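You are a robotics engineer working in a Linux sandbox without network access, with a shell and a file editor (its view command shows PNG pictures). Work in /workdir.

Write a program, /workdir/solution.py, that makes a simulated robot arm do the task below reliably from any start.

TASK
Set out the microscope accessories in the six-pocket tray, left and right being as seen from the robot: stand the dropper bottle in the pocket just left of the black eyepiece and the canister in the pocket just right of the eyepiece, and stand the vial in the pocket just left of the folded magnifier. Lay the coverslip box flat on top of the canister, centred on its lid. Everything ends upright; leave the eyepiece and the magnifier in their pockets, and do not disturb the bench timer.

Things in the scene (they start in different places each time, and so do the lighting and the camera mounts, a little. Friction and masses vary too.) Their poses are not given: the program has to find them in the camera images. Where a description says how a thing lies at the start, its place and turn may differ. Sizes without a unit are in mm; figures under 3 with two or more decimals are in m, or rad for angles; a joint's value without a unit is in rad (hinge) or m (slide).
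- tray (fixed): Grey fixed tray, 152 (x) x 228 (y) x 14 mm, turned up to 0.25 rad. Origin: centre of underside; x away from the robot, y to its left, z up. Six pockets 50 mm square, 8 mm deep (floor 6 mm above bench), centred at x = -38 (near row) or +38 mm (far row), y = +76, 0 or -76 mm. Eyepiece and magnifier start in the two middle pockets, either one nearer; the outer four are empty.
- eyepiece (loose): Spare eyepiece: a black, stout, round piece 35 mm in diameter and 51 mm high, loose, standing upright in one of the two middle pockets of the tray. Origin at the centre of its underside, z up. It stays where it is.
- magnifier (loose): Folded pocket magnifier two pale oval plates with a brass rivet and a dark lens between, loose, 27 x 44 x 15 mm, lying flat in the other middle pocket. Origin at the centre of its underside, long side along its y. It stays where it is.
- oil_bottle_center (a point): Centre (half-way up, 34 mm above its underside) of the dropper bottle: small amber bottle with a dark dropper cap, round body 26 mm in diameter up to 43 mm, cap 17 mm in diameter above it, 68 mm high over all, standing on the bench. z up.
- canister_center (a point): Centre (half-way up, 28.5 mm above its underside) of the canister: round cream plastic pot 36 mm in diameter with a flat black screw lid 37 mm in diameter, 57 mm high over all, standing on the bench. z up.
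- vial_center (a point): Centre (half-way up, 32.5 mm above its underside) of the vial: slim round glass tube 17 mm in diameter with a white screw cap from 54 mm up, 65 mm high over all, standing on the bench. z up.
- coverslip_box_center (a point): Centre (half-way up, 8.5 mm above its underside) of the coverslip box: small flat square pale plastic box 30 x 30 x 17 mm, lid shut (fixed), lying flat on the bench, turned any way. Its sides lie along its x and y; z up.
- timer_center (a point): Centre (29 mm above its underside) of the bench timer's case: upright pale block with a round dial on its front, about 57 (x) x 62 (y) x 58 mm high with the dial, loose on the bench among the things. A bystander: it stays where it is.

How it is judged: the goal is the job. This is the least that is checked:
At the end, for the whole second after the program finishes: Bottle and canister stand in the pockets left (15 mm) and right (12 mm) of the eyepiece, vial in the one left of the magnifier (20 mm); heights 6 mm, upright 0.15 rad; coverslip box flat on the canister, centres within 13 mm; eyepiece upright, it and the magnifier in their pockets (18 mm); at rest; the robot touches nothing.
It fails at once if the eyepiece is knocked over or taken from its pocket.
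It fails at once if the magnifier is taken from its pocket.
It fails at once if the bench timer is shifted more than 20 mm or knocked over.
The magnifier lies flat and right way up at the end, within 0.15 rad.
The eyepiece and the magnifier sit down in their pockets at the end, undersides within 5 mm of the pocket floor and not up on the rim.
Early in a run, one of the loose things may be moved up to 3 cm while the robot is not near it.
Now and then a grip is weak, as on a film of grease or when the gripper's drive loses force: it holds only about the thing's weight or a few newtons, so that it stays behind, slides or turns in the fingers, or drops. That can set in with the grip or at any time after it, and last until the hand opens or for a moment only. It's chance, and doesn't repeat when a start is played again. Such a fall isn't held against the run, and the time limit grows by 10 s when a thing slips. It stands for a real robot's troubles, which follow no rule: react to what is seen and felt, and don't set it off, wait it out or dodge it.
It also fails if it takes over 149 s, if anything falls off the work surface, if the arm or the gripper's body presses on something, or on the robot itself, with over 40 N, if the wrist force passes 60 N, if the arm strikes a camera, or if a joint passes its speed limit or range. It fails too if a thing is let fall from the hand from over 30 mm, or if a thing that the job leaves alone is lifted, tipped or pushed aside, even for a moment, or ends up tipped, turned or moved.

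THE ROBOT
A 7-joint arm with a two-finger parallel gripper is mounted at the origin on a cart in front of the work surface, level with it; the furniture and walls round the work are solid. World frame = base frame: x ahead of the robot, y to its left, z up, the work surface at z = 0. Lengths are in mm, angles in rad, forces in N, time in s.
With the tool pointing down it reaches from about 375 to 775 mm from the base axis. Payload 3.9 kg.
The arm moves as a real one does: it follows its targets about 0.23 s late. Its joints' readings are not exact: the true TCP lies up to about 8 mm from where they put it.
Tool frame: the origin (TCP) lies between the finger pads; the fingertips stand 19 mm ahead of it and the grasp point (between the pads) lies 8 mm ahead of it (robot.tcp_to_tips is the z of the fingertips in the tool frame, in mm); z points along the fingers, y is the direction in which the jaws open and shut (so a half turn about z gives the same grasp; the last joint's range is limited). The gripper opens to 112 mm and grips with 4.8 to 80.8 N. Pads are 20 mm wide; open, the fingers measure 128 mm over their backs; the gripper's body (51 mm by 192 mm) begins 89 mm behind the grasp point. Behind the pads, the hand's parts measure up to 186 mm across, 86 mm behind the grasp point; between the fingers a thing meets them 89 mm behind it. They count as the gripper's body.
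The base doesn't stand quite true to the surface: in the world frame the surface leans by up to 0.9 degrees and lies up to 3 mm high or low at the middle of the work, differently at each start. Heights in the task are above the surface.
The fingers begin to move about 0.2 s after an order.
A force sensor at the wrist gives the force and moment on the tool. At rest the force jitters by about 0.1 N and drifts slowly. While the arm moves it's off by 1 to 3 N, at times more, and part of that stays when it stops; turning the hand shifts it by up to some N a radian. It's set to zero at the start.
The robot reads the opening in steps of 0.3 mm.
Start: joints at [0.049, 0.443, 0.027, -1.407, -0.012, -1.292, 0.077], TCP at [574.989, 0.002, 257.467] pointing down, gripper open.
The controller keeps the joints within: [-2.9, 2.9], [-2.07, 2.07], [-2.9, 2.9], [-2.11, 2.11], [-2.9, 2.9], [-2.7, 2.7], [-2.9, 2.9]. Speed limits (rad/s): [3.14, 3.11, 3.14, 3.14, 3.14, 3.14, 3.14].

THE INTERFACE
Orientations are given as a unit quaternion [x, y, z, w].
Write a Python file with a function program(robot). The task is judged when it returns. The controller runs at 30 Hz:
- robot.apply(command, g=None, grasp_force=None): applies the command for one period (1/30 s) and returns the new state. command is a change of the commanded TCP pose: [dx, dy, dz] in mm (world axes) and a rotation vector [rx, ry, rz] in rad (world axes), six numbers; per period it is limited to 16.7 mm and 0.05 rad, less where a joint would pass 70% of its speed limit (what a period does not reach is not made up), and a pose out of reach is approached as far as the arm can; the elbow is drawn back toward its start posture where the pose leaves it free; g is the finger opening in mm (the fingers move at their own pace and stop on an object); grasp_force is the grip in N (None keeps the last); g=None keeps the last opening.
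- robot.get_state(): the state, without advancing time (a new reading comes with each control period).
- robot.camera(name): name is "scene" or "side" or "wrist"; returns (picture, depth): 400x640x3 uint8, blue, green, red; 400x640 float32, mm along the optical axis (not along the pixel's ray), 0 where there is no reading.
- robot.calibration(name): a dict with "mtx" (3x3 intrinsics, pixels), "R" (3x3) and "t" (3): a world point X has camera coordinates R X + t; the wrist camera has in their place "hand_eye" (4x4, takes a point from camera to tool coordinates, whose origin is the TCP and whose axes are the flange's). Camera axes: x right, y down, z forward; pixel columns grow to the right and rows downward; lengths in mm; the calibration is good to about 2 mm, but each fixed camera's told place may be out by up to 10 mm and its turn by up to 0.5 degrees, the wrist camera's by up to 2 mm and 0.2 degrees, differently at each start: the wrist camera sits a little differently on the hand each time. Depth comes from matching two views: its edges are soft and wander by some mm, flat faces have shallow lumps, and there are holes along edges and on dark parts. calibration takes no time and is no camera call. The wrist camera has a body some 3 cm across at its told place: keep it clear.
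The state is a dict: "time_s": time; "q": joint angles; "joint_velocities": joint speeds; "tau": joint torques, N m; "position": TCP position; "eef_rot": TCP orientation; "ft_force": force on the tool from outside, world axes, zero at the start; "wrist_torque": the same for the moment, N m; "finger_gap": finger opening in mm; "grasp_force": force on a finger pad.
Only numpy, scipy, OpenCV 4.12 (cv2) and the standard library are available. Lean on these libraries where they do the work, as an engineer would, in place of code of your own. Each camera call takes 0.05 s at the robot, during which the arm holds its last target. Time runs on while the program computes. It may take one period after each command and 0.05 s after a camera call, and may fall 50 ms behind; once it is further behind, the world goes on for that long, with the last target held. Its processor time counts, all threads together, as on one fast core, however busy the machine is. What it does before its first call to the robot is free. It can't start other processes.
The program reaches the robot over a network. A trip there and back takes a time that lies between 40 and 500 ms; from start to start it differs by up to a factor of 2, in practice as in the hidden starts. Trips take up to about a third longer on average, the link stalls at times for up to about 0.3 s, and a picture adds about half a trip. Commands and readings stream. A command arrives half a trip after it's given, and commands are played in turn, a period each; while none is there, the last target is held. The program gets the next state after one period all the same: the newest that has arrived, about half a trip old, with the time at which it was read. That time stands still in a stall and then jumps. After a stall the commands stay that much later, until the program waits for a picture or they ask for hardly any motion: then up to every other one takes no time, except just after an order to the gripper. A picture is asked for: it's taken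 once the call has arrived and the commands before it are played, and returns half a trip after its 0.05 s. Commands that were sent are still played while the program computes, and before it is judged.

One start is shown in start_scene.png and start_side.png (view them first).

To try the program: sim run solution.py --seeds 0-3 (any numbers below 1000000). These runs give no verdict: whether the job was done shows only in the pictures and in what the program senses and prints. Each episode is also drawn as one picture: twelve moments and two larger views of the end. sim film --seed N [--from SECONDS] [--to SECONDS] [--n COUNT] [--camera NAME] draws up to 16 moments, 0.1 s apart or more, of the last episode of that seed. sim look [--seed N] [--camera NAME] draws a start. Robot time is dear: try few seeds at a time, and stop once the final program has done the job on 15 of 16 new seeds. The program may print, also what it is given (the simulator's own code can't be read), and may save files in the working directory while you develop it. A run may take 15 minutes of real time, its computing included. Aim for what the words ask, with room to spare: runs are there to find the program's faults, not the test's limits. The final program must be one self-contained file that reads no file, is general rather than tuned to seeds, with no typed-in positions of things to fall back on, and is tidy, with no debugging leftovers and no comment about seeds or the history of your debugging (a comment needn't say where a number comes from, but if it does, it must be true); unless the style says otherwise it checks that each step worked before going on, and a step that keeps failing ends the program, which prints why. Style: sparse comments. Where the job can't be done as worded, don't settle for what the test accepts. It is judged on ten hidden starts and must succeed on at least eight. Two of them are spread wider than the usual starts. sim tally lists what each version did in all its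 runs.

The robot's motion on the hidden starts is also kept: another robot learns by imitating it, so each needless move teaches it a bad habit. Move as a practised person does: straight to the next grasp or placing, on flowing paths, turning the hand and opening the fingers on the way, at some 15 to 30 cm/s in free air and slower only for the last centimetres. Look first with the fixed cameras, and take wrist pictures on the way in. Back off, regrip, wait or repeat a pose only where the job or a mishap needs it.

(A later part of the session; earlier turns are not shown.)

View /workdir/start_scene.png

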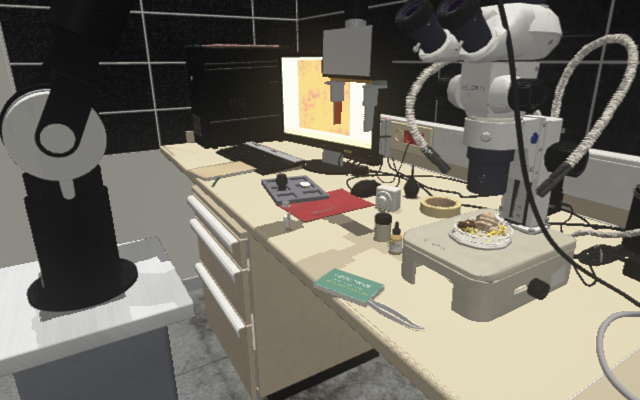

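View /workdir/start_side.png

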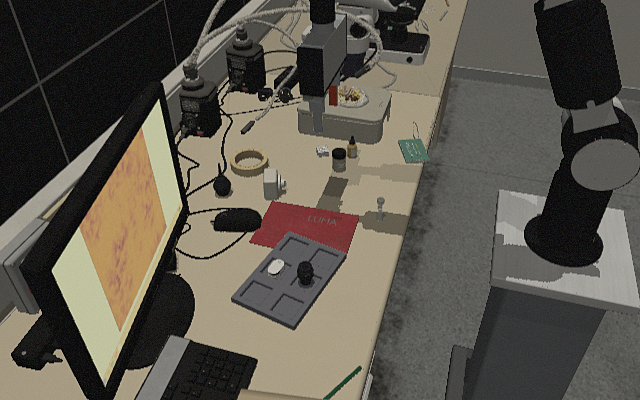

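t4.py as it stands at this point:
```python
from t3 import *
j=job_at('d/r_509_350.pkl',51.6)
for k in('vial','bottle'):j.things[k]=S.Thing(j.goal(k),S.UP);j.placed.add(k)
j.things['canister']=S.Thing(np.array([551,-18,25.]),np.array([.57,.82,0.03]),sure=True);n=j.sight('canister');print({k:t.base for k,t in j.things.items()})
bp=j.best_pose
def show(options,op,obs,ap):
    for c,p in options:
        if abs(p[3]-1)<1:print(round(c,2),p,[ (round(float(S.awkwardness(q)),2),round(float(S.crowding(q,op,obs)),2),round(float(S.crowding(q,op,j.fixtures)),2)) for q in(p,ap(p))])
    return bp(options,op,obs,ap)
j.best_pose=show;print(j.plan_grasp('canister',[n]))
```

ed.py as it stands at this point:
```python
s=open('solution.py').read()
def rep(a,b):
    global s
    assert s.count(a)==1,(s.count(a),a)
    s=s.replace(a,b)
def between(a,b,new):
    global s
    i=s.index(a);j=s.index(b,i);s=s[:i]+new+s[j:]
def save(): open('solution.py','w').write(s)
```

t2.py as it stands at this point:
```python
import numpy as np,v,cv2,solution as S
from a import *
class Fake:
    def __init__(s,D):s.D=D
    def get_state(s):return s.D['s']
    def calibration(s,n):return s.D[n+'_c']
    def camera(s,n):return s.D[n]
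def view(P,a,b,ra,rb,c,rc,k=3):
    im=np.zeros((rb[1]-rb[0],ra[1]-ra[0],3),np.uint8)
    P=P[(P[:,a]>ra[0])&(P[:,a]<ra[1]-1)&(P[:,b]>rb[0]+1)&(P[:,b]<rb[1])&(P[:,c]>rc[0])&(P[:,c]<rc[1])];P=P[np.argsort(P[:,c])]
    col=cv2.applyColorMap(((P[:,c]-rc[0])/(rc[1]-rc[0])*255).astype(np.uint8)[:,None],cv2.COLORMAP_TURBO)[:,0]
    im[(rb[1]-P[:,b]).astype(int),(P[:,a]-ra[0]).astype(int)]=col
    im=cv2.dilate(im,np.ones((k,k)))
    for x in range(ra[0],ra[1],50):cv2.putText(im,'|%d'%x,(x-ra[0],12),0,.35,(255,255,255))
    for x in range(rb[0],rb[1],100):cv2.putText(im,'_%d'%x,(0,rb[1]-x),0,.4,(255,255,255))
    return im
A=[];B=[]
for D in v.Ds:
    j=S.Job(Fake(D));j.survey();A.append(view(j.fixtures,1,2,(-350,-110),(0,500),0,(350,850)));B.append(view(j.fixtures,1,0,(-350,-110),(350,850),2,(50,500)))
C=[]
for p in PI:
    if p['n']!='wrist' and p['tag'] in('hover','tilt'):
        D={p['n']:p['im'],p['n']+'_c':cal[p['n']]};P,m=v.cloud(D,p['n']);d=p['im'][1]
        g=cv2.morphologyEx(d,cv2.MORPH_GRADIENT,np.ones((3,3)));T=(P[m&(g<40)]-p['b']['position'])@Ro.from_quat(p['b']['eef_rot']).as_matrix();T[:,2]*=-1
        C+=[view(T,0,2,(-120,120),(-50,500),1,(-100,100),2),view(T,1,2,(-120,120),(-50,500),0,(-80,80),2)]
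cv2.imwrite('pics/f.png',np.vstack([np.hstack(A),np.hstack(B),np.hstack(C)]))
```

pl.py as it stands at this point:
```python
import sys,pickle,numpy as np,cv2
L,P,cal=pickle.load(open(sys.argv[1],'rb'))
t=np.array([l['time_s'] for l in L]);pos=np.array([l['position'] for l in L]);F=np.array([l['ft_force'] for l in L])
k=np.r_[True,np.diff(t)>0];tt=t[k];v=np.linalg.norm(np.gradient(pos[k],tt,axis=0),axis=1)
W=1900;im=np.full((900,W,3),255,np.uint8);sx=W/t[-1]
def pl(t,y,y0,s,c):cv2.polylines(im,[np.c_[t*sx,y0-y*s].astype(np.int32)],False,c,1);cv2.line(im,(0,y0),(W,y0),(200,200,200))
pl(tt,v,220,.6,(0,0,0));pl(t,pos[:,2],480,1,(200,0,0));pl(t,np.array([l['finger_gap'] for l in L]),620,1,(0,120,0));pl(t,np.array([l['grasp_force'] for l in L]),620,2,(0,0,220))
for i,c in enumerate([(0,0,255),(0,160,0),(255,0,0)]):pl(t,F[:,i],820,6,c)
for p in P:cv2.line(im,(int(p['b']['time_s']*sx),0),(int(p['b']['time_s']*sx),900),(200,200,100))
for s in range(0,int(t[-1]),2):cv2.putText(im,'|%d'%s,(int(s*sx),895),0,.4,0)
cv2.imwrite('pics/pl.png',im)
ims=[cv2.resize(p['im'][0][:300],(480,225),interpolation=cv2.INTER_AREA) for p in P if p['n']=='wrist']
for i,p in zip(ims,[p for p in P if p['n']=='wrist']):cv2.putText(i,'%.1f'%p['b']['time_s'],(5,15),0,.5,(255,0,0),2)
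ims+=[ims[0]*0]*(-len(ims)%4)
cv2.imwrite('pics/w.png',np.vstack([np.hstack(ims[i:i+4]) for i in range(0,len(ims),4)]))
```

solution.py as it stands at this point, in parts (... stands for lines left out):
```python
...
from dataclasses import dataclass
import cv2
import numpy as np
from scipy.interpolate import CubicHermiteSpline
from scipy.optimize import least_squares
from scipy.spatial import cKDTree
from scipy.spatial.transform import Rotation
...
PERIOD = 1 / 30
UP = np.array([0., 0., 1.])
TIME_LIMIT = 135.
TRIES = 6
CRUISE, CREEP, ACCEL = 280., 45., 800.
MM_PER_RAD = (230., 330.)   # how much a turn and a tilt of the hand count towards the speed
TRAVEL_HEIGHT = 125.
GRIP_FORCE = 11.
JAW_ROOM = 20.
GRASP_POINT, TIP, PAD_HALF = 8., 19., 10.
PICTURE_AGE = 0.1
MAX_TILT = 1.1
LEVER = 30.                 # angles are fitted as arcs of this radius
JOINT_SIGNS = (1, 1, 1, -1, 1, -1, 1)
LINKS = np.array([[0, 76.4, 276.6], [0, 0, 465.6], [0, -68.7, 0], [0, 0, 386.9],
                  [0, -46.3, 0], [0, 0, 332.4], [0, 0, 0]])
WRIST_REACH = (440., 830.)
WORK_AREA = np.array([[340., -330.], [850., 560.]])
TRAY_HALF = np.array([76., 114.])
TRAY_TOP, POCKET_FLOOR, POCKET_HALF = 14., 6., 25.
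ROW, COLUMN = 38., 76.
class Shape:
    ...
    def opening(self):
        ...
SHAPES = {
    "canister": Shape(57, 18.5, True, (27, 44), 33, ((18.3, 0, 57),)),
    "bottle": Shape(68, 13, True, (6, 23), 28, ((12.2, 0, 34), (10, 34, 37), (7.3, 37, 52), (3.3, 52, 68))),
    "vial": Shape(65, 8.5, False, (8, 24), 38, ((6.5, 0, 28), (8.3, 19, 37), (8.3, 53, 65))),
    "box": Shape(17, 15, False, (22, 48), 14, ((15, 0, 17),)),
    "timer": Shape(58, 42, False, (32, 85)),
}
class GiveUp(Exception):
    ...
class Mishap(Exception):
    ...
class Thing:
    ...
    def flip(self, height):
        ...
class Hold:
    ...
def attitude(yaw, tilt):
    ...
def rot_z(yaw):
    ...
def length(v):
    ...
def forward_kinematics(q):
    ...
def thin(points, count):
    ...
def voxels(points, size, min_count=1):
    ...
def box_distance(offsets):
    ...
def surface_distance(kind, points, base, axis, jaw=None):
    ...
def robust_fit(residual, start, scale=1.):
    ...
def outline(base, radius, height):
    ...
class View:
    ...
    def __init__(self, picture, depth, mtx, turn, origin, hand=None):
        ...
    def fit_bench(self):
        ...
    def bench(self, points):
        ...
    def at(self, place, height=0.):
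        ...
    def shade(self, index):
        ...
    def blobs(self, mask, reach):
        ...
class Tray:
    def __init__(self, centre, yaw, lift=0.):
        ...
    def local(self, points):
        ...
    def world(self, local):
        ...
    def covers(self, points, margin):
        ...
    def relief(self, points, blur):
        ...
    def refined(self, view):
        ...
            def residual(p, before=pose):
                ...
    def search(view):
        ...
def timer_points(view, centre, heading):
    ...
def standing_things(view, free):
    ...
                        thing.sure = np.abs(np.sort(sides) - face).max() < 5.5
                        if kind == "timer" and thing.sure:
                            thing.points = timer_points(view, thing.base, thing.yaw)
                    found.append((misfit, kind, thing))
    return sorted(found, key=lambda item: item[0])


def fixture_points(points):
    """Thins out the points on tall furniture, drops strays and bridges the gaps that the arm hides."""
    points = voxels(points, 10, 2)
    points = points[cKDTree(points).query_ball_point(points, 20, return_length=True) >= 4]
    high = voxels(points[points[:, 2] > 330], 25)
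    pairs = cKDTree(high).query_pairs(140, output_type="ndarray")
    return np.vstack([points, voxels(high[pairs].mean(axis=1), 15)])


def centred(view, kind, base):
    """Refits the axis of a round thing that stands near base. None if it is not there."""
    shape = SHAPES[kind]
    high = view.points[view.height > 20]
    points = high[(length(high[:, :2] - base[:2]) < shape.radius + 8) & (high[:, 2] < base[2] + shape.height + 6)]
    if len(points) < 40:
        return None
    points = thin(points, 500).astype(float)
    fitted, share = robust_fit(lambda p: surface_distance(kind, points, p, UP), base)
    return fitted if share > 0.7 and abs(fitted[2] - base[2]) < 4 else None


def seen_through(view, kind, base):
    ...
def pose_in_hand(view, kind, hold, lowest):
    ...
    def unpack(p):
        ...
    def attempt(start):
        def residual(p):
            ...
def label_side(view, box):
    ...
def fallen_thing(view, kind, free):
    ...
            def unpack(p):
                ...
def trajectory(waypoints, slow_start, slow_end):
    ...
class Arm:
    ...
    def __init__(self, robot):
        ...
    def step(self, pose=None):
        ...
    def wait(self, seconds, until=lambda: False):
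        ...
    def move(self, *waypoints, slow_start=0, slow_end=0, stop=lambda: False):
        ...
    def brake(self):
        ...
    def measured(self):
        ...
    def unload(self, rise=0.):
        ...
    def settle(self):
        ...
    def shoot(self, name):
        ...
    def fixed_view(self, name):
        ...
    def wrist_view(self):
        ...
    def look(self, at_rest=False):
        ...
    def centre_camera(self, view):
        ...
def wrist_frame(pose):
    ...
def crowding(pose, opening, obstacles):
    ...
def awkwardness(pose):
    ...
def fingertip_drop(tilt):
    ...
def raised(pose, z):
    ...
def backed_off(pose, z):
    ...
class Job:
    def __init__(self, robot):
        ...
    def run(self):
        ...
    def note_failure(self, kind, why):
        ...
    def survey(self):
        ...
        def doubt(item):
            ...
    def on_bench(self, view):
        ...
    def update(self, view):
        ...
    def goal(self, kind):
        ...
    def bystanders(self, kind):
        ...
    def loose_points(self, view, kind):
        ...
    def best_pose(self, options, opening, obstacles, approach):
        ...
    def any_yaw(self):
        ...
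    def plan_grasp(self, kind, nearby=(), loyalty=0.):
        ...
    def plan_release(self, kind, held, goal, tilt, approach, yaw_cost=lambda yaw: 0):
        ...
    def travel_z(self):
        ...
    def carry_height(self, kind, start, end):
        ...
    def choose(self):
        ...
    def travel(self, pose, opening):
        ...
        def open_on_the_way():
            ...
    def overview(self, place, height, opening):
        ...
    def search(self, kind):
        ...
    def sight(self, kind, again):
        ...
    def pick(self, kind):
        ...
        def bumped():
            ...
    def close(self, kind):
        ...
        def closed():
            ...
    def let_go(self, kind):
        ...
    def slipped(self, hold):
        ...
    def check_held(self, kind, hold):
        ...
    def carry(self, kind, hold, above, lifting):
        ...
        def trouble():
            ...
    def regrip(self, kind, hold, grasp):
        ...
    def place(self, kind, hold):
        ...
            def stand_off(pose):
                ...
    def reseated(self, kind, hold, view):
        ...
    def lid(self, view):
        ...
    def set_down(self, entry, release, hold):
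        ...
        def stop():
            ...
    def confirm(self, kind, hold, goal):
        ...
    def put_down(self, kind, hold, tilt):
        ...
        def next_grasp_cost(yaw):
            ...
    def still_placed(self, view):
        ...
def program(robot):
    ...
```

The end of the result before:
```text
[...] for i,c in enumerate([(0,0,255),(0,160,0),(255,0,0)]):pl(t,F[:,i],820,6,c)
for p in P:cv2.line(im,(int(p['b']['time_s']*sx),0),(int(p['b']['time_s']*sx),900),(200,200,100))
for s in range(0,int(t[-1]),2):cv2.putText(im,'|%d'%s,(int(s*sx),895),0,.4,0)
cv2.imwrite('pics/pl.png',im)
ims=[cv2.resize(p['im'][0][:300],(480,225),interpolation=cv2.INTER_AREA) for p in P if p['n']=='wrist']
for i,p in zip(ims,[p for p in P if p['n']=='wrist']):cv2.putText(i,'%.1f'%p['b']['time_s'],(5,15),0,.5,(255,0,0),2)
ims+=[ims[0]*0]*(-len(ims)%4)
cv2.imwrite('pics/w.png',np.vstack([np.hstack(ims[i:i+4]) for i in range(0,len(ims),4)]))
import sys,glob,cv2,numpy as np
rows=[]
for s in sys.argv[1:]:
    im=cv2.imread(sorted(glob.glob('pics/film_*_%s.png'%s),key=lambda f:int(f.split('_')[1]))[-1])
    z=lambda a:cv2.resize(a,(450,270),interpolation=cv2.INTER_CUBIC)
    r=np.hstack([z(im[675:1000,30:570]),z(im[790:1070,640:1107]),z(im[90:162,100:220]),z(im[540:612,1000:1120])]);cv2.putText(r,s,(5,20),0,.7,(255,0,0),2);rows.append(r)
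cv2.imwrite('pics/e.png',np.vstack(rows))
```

```bash
cd /workdir && cat solution.py rec_tail.py > dev.py && cat >> dev.py <<'E'
_trace(Job,'plan_grasp',lambda a,r:(a[1],r))
def hook(job):
    def nf(kind,why): print(kind,why,job.arm.state['position'],job.arm.state['ft_force']); raise GiveUp('x')
    job.note_failure=nf
E
sim run dev.py --seeds 205 2>&1 | tail -40; sim look --seed 205 --camera side
```

```text
seed 205: ran (14.0 s, 0.17 s of it while the program computed)
  peaks (forces smoothed over 0.04 s; joint_speed as a share of its limit): {'wrist_N': 36.18, 'joint_speed': 0.18}
  printed:
        0.5 plan_grasp ('canister', (np.float64(0.0), array([610.41,   9.96,  48.15,   0.  ,   0.  ]), 0.0))
        0.5 plan_grasp ('bottle', (np.float64(0.0), array([556.11, -29.58,  41.61,   0.  ,   0.  ]), 0.0))
        0.5 plan_grasp ('vial', (np.float64(0.26579161959090347), array([ 692.96, -182.7 ,   53.12,    0.52,    0.  ]), np.float64(0.0004990289739692594)))
        0.5 plan_grasp ('bottle', (np.float64(0.0), array([556.11, -29.58,  41.61,   0.  ,   0.  ]), 0.0))
        2.15 sight ('bottle', array([555.37, -33.07,   5.55]), array([0., 0., 1.]))
        2.15 plan_grasp ('bottle', (np.float64(0.0), array([555.37, -33.07,  41.55,   0.  ,   0.  ]), 0.0))
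        3.58 pick ('bottle', array([555.37, -33.07,  41.55,   0.  ,   0.  ]), array([-0.4, -0. , 36.8]), 0.0, 25.7)
        6.38 pose_in_hand (array([ 0.23,  0.  , 36.88]), 0.04)
        8.24 set_down (True, array([534.8 , 420.57,  50.6 ,   0.  ,   0.  ]), array([ 0.63, -0.2 , -0.35]), array([559.6 , 339.42]), -0.163, 0.1)
        8.78 pose_in_hand (array([ 0.89,  0.  , 36.87]), 0.037)
        8.78 plan_grasp ('canister', (np.float64(0.2617993877991494), array([609.27,   6.45,  48.03,  -0.52,   0.  ]), 0.0))
        8.78 plan_grasp ('vial', (np.float64(0.17592041184317192), array([ 691.49, -185.92,   53.3 ,    0.26,    0.  ]), np.float64(0.005627589742949652)))
        8.83 plan_grasp ('vial', (np.float64(0.17592041184317192), array([ 691.49, -185.92,   53.3 ,    0.26,    0.  ]), np.float64(0.005627589742949652)))
        12.11 sight ('vial', array([ 693.19, -189.13,    7.36]), array([0., 0., 1.]))
        12.11 plan_grasp ('vial', (np.float64(0.5184178487344259), array([ 693.19, -189.13,   53.36,    0.26,    0.  ]), np.float64(0.06480223109180323)))
    vial the hand met something on the way down [ 698.09 -174.68  109.25] [ 0.2  30.5   7.22]
    Stopped x
    /workdir/d/r_560_339.pkl
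seed 205 drawn, picture: /workdir/pics/film_52_205.png
1 run
picture: /workdir/pics/look_1.png
```

```bash
cd /workdir && cat > t4.py <<'E'
import pickle,sys,numpy as np,cv2,solution as S
np.set_printoptions(precision=1,suppress=True,linewidth=200)
L,P,cal=pickle.load(open(sys.argv[1],'rb'))
class Fake:
    def __init__(s):s.st=P[0]['a'];s.i=0
    def get_state(s):return s.st
    def calibration(s,n):return cal[n]
    def camera(s,n):
        p=P[s.i];s.i+=1;s.st=p['b'];return p['im']
r=Fake();j=S.Job(r);j.survey()
def view(Ps,a,b,ra,rb,c,rc,k=3,s=2):
    im=np.zeros((s*(rb[1]-rb[0]),s*(ra[1]-ra[0]),3),np.uint8)
    for Q,col in Ps:
        Q=Q[(Q[:,a]>ra[0])&(Q[:,a]<ra[1]-1)&(Q[:,b]>rb[0]+1)&(Q[:,b]<rb[1])&(Q[:,c]>rc[0])&(Q[:,c]<rc[1])]
        for q in Q: cv2.circle(im,(int(s*(q[a]-ra[0])),int(s*(rb[1]-q[b]))),2,col,-1)
    for x in range(ra[0],ra[1],50):cv2.putText(im,'|%d'%x,(s*(x-ra[0]),12),0,.35,(255,255,255))
    for x in range(rb[0],rb[1],50):cv2.putText(im,'_%d'%x,(0,s*(rb[1]-x)),0,.4,(255,255,255))
    return im
S.WORK_AREA[:]=[[340,-450],[950,560]]
r.i=0;vs=[j.arm.fixed_view('scene'),j.arm.fixed_view('side')];r.i=len(P)-1;r.st=P[-1]['a'];vs.append(j.arm.wrist_view())
Ps=[(S.voxels(v.points[v.height>60],4),c) for v,c in zip(vs,[(0,0,255),(0,200,0),(255,120,0)])]+[(j.fixtures,(255,255,255))]
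for l in L[-22::2]:print(round(l['time_s'],2),l['position'],l['ft_force'],l['wrist_torque'],l['cmd'])
pose=np.array([693.19, -189.13,125,.26,0]);g=np.mgrid[-26:27:13,-96:97:8,-190:-77:14].reshape(3,-1).T
Ps.append((pose[:3]+g@S.attitude(.26,0).T,(0,255,255)))
cv2.imwrite('pics/f.png',np.hstack([view(Ps,1,2,(-450,-100),(50,450),0,(640,760)),view(Ps,1,0,(-450,-100),(500,900),2,(130,330))]))
cv2.imwrite('pics/w.png',np.vstack([np.hstack([P[0]['im'][0],P[1]['im'][0]]),np.hstack([P[-1]['im'][0],cv2.applyColorMap((P[-1]['im'][1]/2).clip(0,255).astype(np.uint8),cv2.COLORMAP_TURBO)])]))
E
python3 t4.py d/r_560_339.pkl
```

View /workdir/pics/f.png

View /workdir/pics/w.png

```text
11.8 [ 685.5 -155.   140.1] [ 0.   0.3 -0.2] [-0.1  0.  -0. ] [ 691.3 -185.2  132.8    0.3    0. ]
11.87 [ 687.9 -164.6  139.7] [ 0.5 -0.   0.8] [-0.  0. -0.] [ 691.5 -185.9  132.8    0.3    0. ]
11.93 [ 689.6 -172.2  138.4] [ 0.2 -0.7  0.1] [-0.1 -0.   0. ] [ 691.5 -185.9  132.8    0.3    0. ]
12.13 [ 691.5 -175.4  134.8] [-5.1 20.1  2.7] [ 1.9  0.6 -0.5] [ 691.5 -186.   132.1    0.3    0. ]
12.2 [ 691.6 -175.3  134.6] [-5.9 21.5  2.6] [ 2.1  0.6 -0.6] [ 691.8 -186.6  127.9    0.3    0. ]
12.28 [ 691.8 -175.2  134.5] [-6.1 22.2  3. ] [ 2.2  0.7 -0.6] [ 692.4 -187.6  120.1    0.3    0. ]
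12.34 [ 692.  -175.2  134.3] [-3.8 22.8  5.7] [ 1.9  0.4 -0.4] [ 692.9 -188.6  108.6    0.3    0. ]
12.41 [ 692.2 -175.2  133. ] [-2.9 24.   6.8] [ 2.   0.3 -0.3] [ 693.1 -189.    94.4    0.3    0. ]
12.47 [ 693.9 -175.1  129.7] [-4.6 29.8  8.1] [ 2.4  0.5 -0.4] [ 693.2 -189.1   81.8    0.3    0. ]
12.54 [ 696.5 -175.   123.6] [-2.1 35.5 10.9] [ 2.5  0.2 -0.2] [ 693.2 -189.1  102.2    0.3    0. ]
12.61 [ 698.  -174.8  114. ] [-0.2 33.2  8.9] [ 2.   0.1 -0. ] [ 693.2 -189.1  122.5    0.3    0. ]
```

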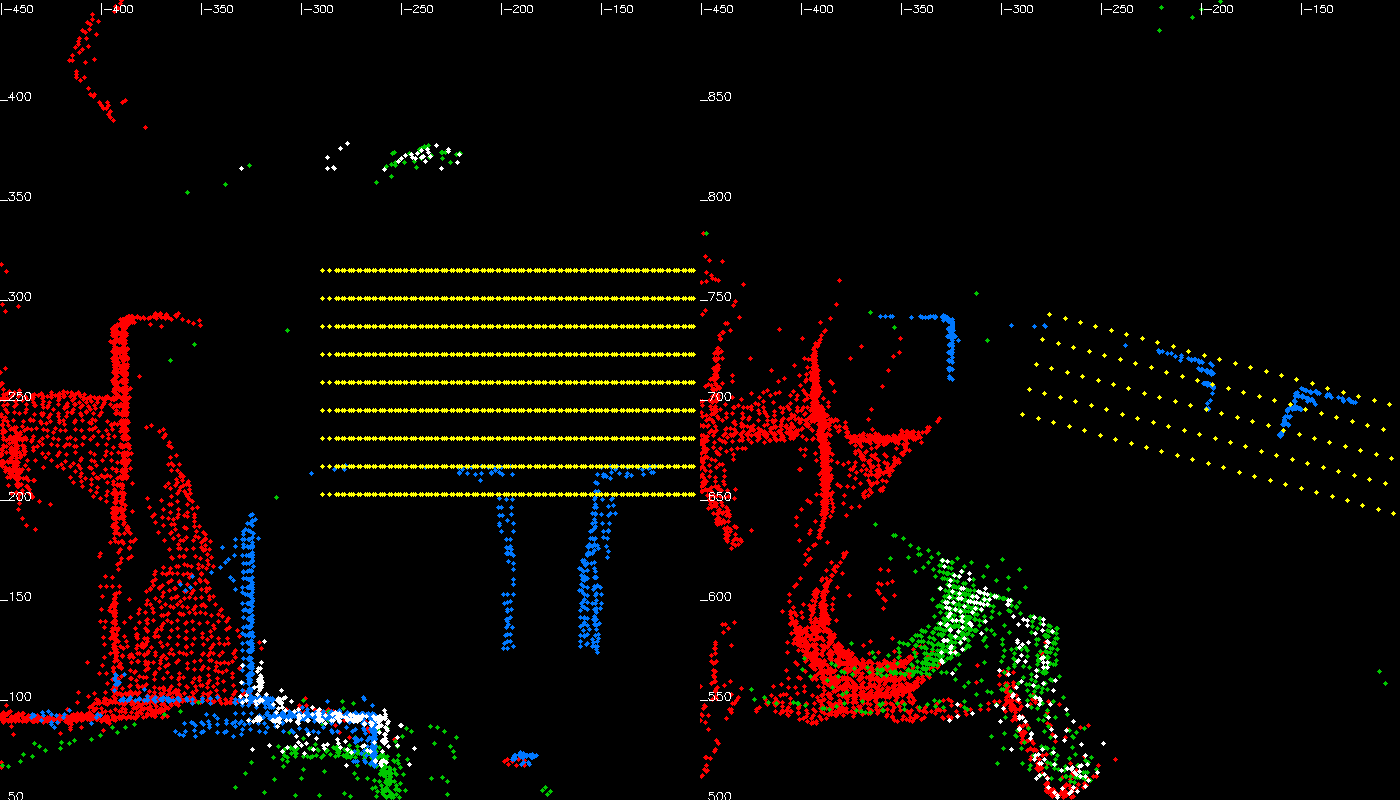

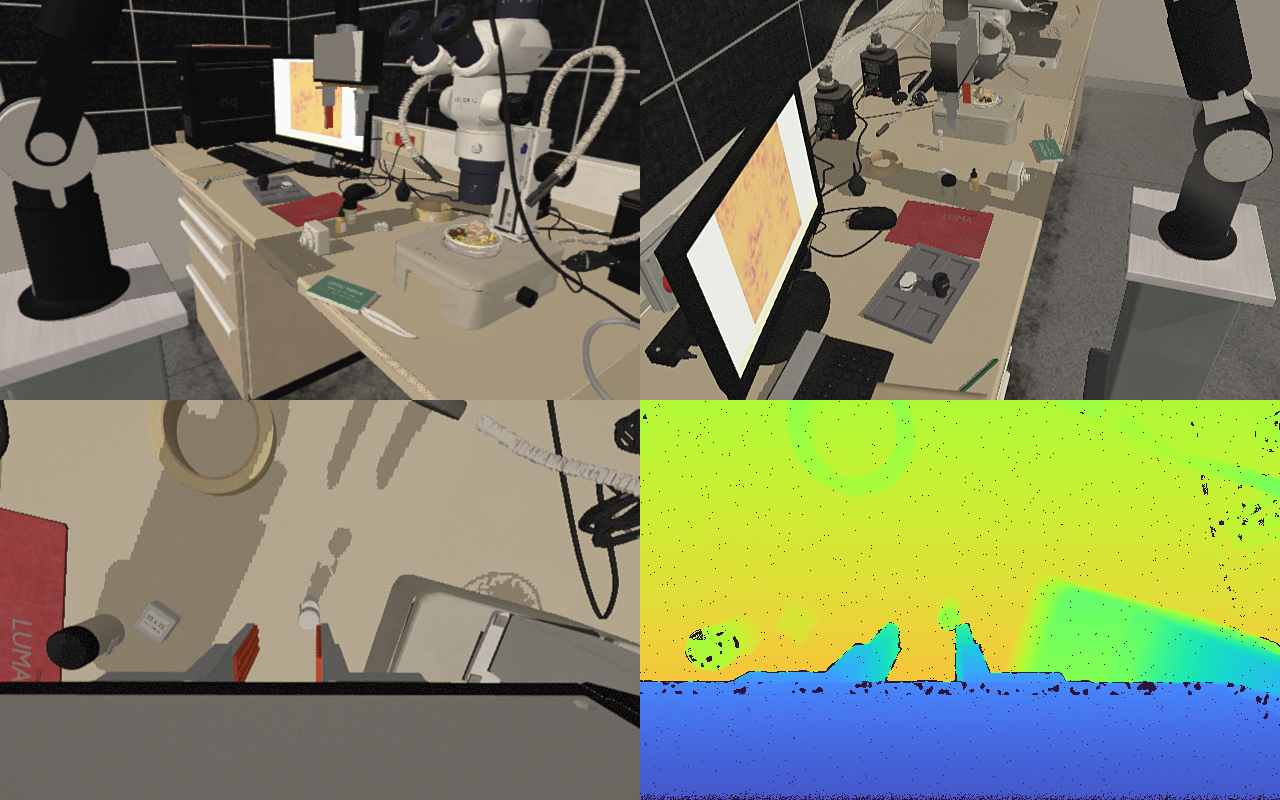

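```bash
cd /workdir && cp solution.py sol_v1.py && cat > e1.py <<'E'
from ed import *
between('def fixture_points','def centred','''def fixture_points(points):
    """Points on tall furniture, with gaps bridged and filled in up to the height of its neighbouring parts."""
    points = voxels(points, 10, 2)
    points = points[cKDTree(points).query_ball_point(points, 20, return_length=True) >= 4]
    high = voxels(points[points[:, 2] > 330], 25)
    pairs = cKDTree(high).query_pairs(140, output_type="ndarray")
    feet = voxels(points, 25)
    tops = np.where(length(feet[:, None, :2] - feet[:, :2]) < 150, feet[:, 2], 0).max(axis=1, initial=0)
    columns = [foot + np.outer(np.arange(0, top - foot[2] + 1, 25), UP) for foot, top in zip(feet, tops)]
    return np.vstack([points, voxels(np.vstack([high[pairs].mean(axis=1), *columns]), 15)])


''')
save()
E
python3 e1.py; cat > t5.py <<'E'
import pickle,sys,glob,time,numpy as np,cv2,solution as S,sol_v1 as S1
np.set_printoptions(precision=2,suppress=True,linewidth=200)
class Fake:
    def __init__(s):s.st=P[0]['a'];s.i=0
    def get_state(s):return s.st
    def calibration(s,n):return cal[n]
    def camera(s,n):
        p=P[s.i];s.i+=1;s.st=p['b'];return p['im']
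def view(P,a,b,ra,rb,c,rc,k=3):
    im=np.zeros((rb[1]-rb[0],ra[1]-ra[0],3),np.uint8)
    P=P[(P[:,a]>ra[0])&(P[:,a]<ra[1]-1)&(P[:,b]>rb[0]+1)&(P[:,b]<rb[1])&(P[:,c]>rc[0])&(P[:,c]<rc[1])];P=P[np.argsort(P[:,c])]
    col=cv2.applyColorMap(((P[:,c]-rc[0])/(rc[1]-rc[0])*255).astype(np.uint8)[:,None],cv2.COLORMAP_TURBO)[:,0]
    im[(rb[1]-P[:,b]).astype(int),(P[:,a]-ra[0]).astype(int)]=col
    im=cv2.dilate(im,np.ones((k,k)))
    for x in range(ra[0],ra[1],50):cv2.putText(im,'|%d'%x,(x-ra[0],12),0,.35,(255,255,255))
    for x in range(rb[0],rb[1],100):cv2.putText(im,'_%d'%x,(0,rb[1]-x),0,.4,(255,255,255))
    return im
rows=[]
for f in ['d/r_560_339.pkl']+sorted(glob.glob('d/r_*.pkl')):
    L,P,cal=pickle.load(open(f,'rb'))
    print(f);row=[]
    for M in (S1,S):
        j=M.Job(Fake());t=time.time()
        try:j.survey()
        except Exception as e: print(repr(e));continue
        t1=time.time();j.choose();print('  ',len(j.fixtures),round(t1-t,3),round(time.time()-t1,3),end=' ')
        for k in sorted(j.things):
            if k!='timer':c,p,w=j.plan_grasp(k);print(k[:3],p[:2].round(),p[3:],round(w,2),end=' ')
        print()
        row+=[view(j.fixtures,1,0,(-350,560),(350,850),2,(50,500))]
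    if len(rows)<3: rows.append(np.hstack(row))
cv2.imwrite('pics/f.png',np.vstack(rows))
E
python3 t5.py
```

View /workdir/pics/f.png

```text
d/r_560_339.pkl
   3483 0.203 0.053 bot [556. -30.] [0. 0.] 0.0 box [646. -65.] [-0.43  0.  ] 0.0 can [610.  10.] [0. 0.] 0.0 via [ 693. -183.] [0.52 0.  ] 0.0 
   5073 0.186 0.095 bot [556. -30.] [0. 0.] 0.0 box [646. -65.] [-0.43  0.  ] 0.0 can [610.  10.] [0. 0.] 0.0 via [ 693. -183.] [1.83 0.  ] 0.0 
d/r_484_296.pkl
   3630 0.273 0.027 bot [636.   7.] [0. 0.] 0.0 box [521. -53.] [-0.75  0.  ] 0.0 can [ 514. -149.] [-0.52  0.  ] 0.0 via [ 461. -128.] [0. 0.] 0.0 
   4976 0.246 0.035 bot [636.   7.] [0. 0.] 0.0 box [521. -53.] [-0.75  0.  ] 0.0 can [ 514. -149.] [-0.52  0.  ] 0.0 via [ 461. -128.] [0. 0.] 0.0 
d/r_490_258.pkl
   3699 0.133 0.142 bot [612. -82.] [0. 0.] 0.0 box [680.  -7.] [-0.7  0. ] 0.0 can [ 610. -197.] [1.31 0.  ] 0.04 via [ 499. -210.] [1.31 0.25] 0.0 
   5365 0.156 0.226 bot [612. -82.] [0. 0.] 0.0 box [680.  -7.] [-0.7  0. ] 0.0 can [ 610. -197.] [1.57 0.  ] 0.08 via [ 498. -210.] [1.57 0.25] 0.0 
d/r_502_251.pkl
   3602 0.186 0.031 bot [577. -83.] [0.26 0.  ] 0.0 box [ 640. -120.] [0.51 0.  ] 0.0 can [ 490. -169.] [1.31 0.  ] 0.0 via [604. -26.] [0. 0.] 0.0 
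   5176 0.196 0.031 bot [577. -83.] [0.26 0.  ] 0.0 box [ 640. -120.] [0.51 0.  ] 0.0 can [ 490. -169.] [1.31 0.  ] 0.0 via [604. -26.] [0. 0.] 0.0 
d/r_504_265.pkl
   3118 0.225 0.127 bot [599. -83.] [0. 0.] 0.0 box [459.   5.] [-0.63  0.  ] 0.0 can [ 546. -174.] [1.05 0.  ] 0.0 via [625.   3.] [0. 0.] 0.0 
   4384 0.166 0.075 bot [599. -83.] [0. 0.] 0.0 box [459.   5.] [-0.63  0.  ] 0.0 can [ 546. -174.] [1.31 0.  ] 0.0 via [625.   3.] [0. 0.] 0.0 
d/r_504_307.pkl
   3681 0.156 0.02 bot [612. -12.] [0. 0.] 0.0 box [703. -52.] [0.44 0.  ] 0.0 can [410. 115.] [0.   0.25] 0.0 via [704.  31.] [0. 0.] 0.0 
   5124 0.163 0.021 bot [612. -12.] [0. 0.] 0.0 box [703. -52.] [0.44 0.  ] 0.0 can [410. 115.] [0.   0.25] 0.0 via [704.  31.] [0. 0.] 0.0 
d/r_509_350.pkl
   2934 0.173 0.036 bot [707. -17.] [0.79 0.  ] 0.0 box [617.  17.] [0.41 0.  ] 0.0 can [549. -32.] [0. 0.] 0.0 via [714.  36.] [0. 0.] 0.02 
   4262 0.206 0.064 bot [707. -17.] [0.79 0.  ] 0.0 box [617.  17.] [0.41 0.  ] 0.0 can [549. -32.] [0. 0.] 0.0 via [714.  36.] [0. 0.] 0.02 
d/r_524_314.pkl
   3185 0.189 0.038 bot [648. -98.] [0. 0.] 0.0 box [ 484. -208.] [1.38 0.25] 0.0 can [692.  16.] [0. 0.] 0.0 via [516.  14.] [0. 0.] 0.0 
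   4633 0.352 0.035 bot [648. -98.] [0. 0.] 0.0 box [ 485. -202.] [1.38 0.25] 0.02 can [692.  16.] [0. 0.] 0.0 via [516.  14.] [0. 0.] 0.0 
d/r_541_287.pkl
   3244 0.166 0.025 bot [661. -81.] [0. 0.] 0.0 box [645.  20.] [0.55 0.  ] 0.0 can [ 598. -117.] [0. 0.] 0.0 via [451.   5.] [0. 0.] 0.0 
   4648 0.168 0.031 bot [661. -81.] [0. 0.] 0.0 box [645.  20.] [0.55 0.  ] 0.0 can [ 598. -117.] [0. 0.] 0.0 via [451.   5.] [0. 0.] 0.0 
d/r_550_213.pkl
   3217 0.165 0.022 bot [ 495. -131.] [-0.26  0.  ] 0.01 box [447. -24.] [0.45 0.  ] 0.0 can [636.  -4.] [0. 0.] 0.0 via [588. -70.] [0. 0.] 0.0 
   4780 0.209 0.023 bot [ 495. -131.] [-0.26  0.  ] 0.01 box [447. -24.] [0.45 0.  ] 0.0 can [636.  -4.] [0. 0.] 0.0 via [588. -70.] [0. 0.] 0.0 
d/r_552_213.pkl
   3178 0.298 0.027 bot [ 495. -131.] [-0.26  0.  ] 0.01 box [447. -25.] [0.38 0.  ] 0.0 can [637.  -2.] [0. 0.] 0.0 via [588. -70.] [0. 0.] 0.0 
   4673 0.211 0.036 bot [ 495. -131.] [-0.52  0.  ] 0.0 box [447. -25.] [0.38 0.  ] 0.0 can [637.  -2.] [0. 0.] 0.0 via [588. -70.] [0. 0.] 0.0 
d/r_553_174.pkl
   3512 0.25 0.1 bot [ 538. -113.] [0. 0.] 0.01 box [ 613. -176.] [0.93 0.25] 0.0 can [559. -50.] [0.52 0.  ] 0.0 via [ 482. -187.] [1.57 0.  ] 0.0 
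   5233 0.441 0.107 bot [ 538. -113.] [0. 0.] 0.01 box [ 615. -173.] [0.93 0.  ] 0.19 can [559. -50.] [0.52 0.  ] 0.0 via [ 482. -187.] [1.57 0.  ] 0.0 
d/r_554_173.pkl
   3512 0.201 0.066 bot [ 538. -113.] [0. 0.] 0.01 box [ 613. -176.] [0.93 0.25] 0.0 can [559. -50.] [0.52 0.  ] 0.0 via [ 482. -187.] [1.57 0.  ] 0.0 
   5233 0.203 0.08 bot [ 538. -113.] [0. 0.] 0.01 box [ 615. -173.] [0.93 0.  ] 0.19 can [559. -50.] [0.52 0.  ] 0.0 via [ 482. -187.] [1.57 0.  ] 0.0 
d/r_554_212.pkl
   3268 0.191 0.022 bot [ 495. -131.] [-0.26  0.  ] 0.01 box [447. -24.] [0.46 0.  ] 0.0 can [637.  -4.] [0. 0.] 0.0 via [588. -70.] [0. 0.] 0.0 
   4831 0.231 0.029 bot [ 495. -131.] [-0.52  0.  ] 0.0 box [447. -24.] [0.46 0.  ] 0.0 can [637.  -4.] [0. 0.] 0.0 via [588. -70.] [0. 0.] 0.0 
d/r_555_172.pkl
   3571 0.183 0.086 bot [ 538. -112.] [0. 0.] 0.01 box [ 613. -176.] [0.92 0.25] 0.0 can [559. -49.] [0.52 0.  ] 0.0 via [ 482. -188.] [1.57 0.  ] 0.0 
   5269 0.216 0.107 bot [ 538. -112.] [0. 0.] 0.01 box [ 614. -174.] [0.92 0.5 ] 0.02 can [559. -49.] [0.52 0.  ] 0.0 via [ 482. -188.] [1.57 0.  ] 0.0 
d/r_557_360.pkl
   3151 0.201 0.026 bot [498.   7.] [0. 0.] 0.0 box [ 634. -114.] [0.43 0.  ] 0.0 can [ 468. -172.] [-0.26  0.  ] 0.0 via [ 666. -178.] [0. 0.] 0.0 
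   4626 0.202 0.096 bot [498.   7.] [0. 0.] 0.0 box [ 634. -114.] [0.43 0.  ] 0.0 can [ 468. -172.] [-0.26  0.  ] 0.0 via [ 666. -178.] [1.31 0.  ] 0.0 
d/r_560_339.pkl
   3483 0.362 0.053 bot [556. -30.] [0. 0.] 0.0 box [646. -65.] [-0.43  0.  ] 0.0 can [610.  10.] [0. 0.] 0.0 via [ 693. -183.] [0.52 0.  ] 0.0 
   5073 0.316 0.093 bot [556. -30.] [0. 0.] 0.0 box [646. -65.] [-0.43  0.  ] 0.0 can [610.  10.] [0. 0.] 0.0 via [ 693. -183.] [1.83 0.  ] 0.0 
d/r_565_332.pkl
   3175 0.192 0.041 bot [ 581. -149.] [0.52 0.  ] 0.0 box [ 689. -210.] [1.41 0.25] 0.0 can [ 480. -175.] [1.31 0.  ] 0.0 via [616.  18.] [0. 0.] 0.0 
   4737 0.19 0.06 bot [ 581. -149.] [0.79 0.  ] 0.0 box [ 689. -210.] [1.41 0.25] 0.04 can [ 480. -175.] [1.31 0.  ] 0.0 via [616.  18.] [0. 0.] 0.0 
d/r_568_264.pkl
   3033 0.203 0.03 bot [514.  26.] [0. 0.] 0.0 box [572.   7.] [0.21 0.  ] 0.0 can [ 632. -127.] [0. 0.] 0.01 via [ 464. -146.] [-0.26  0.  ] 0.0 
   4343 0.227 0.05 bot [514.  26.] [0. 0.] 0.0 box [572.   7.] [0.21 0.  ] 0.0 can [ 632. -127.] [0.52 0.  ] 0.0 via [ 464. -146.] [-0.26  0.  ] 0.0 
d/r_569_269.pkl
   2823 0.191 0.037 bot [473.   9.] [0. 0.] 0.0 box [ 611. -191.] [-1.02 -0.25] 0.05 can [ 594. -137.] [-0.26  0.  ] 0.01 via [614. -23.] [0. 0.] 0.0 
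   4211 0.18 0.056 bot [473.   9.] [0. 0.] 0.0 box [ 616. -199.] [-1.02 -0.5 ] 0.12 can [ 594. -137.] [-1.05  0.  ] 0.0 via [614. -23.] [0. 0.] 0.0 
d/r_570_263.pkl
   3033 0.194 0.022 bot [514.  26.] [0. 0.] 0.0 box [572.   7.] [0.21 0.  ] 0.0 can [ 632. -127.] [0. 0.] 0.01 via [ 464. -146.] [-0.26  0.  ] 0.0 
   4343 0.286 0.043 bot [514.  26.] [0. 0.] 0.0 box [572.   7.] [0.21 0.  ] 0.0 can [ 632. -127.] [0.52 0.  ] 0.0 via [ 464. -146.] [-0.26  0.  ] 0.0 
d/r_570_264.pkl
   3033 0.208 0.027 bot [514.  26.] [0. 0.] 0.0 box [572.   7.] [0.21 0.  ] 0.0 can [ 632. -127.] [0. 0.] 0.01 via [ 464. -146.] [-0.26  0.  ] 0.0 
   4343 0.299 0.058 bot [514.  26.] [0. 0.] 0.0 box [572.   7.] [0.21 0.  ] 0.0 can [ 632. -127.] [0.52 0.  ] 0.0 via [ 464. -146.] [-0.26  0.  ] 0.0 
d/r_580_351.pkl
   3073 0.199 0.234 bot [561. -57.] [0. 0.] 0.0 box [ 615. -142.] [0.59 0.  ] 0.1 can [661. -91.] [0. 0.] 0.0 via [ 473. -220.] [1.57 0.25] 0.0 
   4511 0.178 0.201 bot [561. -57.] [0. 0.] 0.0 box [ 615. -142.] [0.59 0.  ] 0.1 can [661. -91.] [0. 0.] 0.0 via [ 472. -221.] [1.83 0.25] 0.0 
d/r_581_347.pkl
   3738 0.177 0.026 bot [660. -50.] [0. 0.] 0.0 box [539.   9.] [0.57 0.  ] 0.0 can [ 506. -157.] [0.79 0.  ] 0.01 via [530. -79.] [0. 0.] 0.0 
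   5434 0.181 0.019 bot [660. -50.] [0. 0.] 0.0 box [539.   9.] [0.57 0.  ] 0.0 can [ 506. -157.] [1.05 0.  ] 0.0 via [530. -79.] [0. 0.] 0.0 
d/r_582_346.pkl
   3701 0.151 0.056 bot [661. -50.] [0. 0.] 0.0 box [539.   8.] [0.56 0.  ] 0.0 can [ 502. -162.] [1.05 0.  ] 0.0 via [530. -79.] [0. 0.] 0.0 
   5353 0.179 0.072 bot [661. -50.] [0. 0.] 0.0 box [539.   8.] [0.56 0.  ] 0.0 can [ 502. -162.] [1.05 0.  ] 0.0 via [530. -79.] [0. 0.] 0.0 
d/r_594_246.pkl
   3271 0.205 0.04 bot [714. -83.] [0. 0.] 0.0 box [ 445. -130.] [0. 0.] 0.0 can [590.  -0.] [0. 0.] 0.0 via [457. -38.] [0. 0.] 0.0 
   4728 0.215 0.045 bot [714. -83.] [0. 0.] 0.0 box [ 445. -130.] [0. 0.] 0.0 can [590.  -0.] [0. 0.] 0.0 via [457. -38.] [0. 0.] 0.0
```

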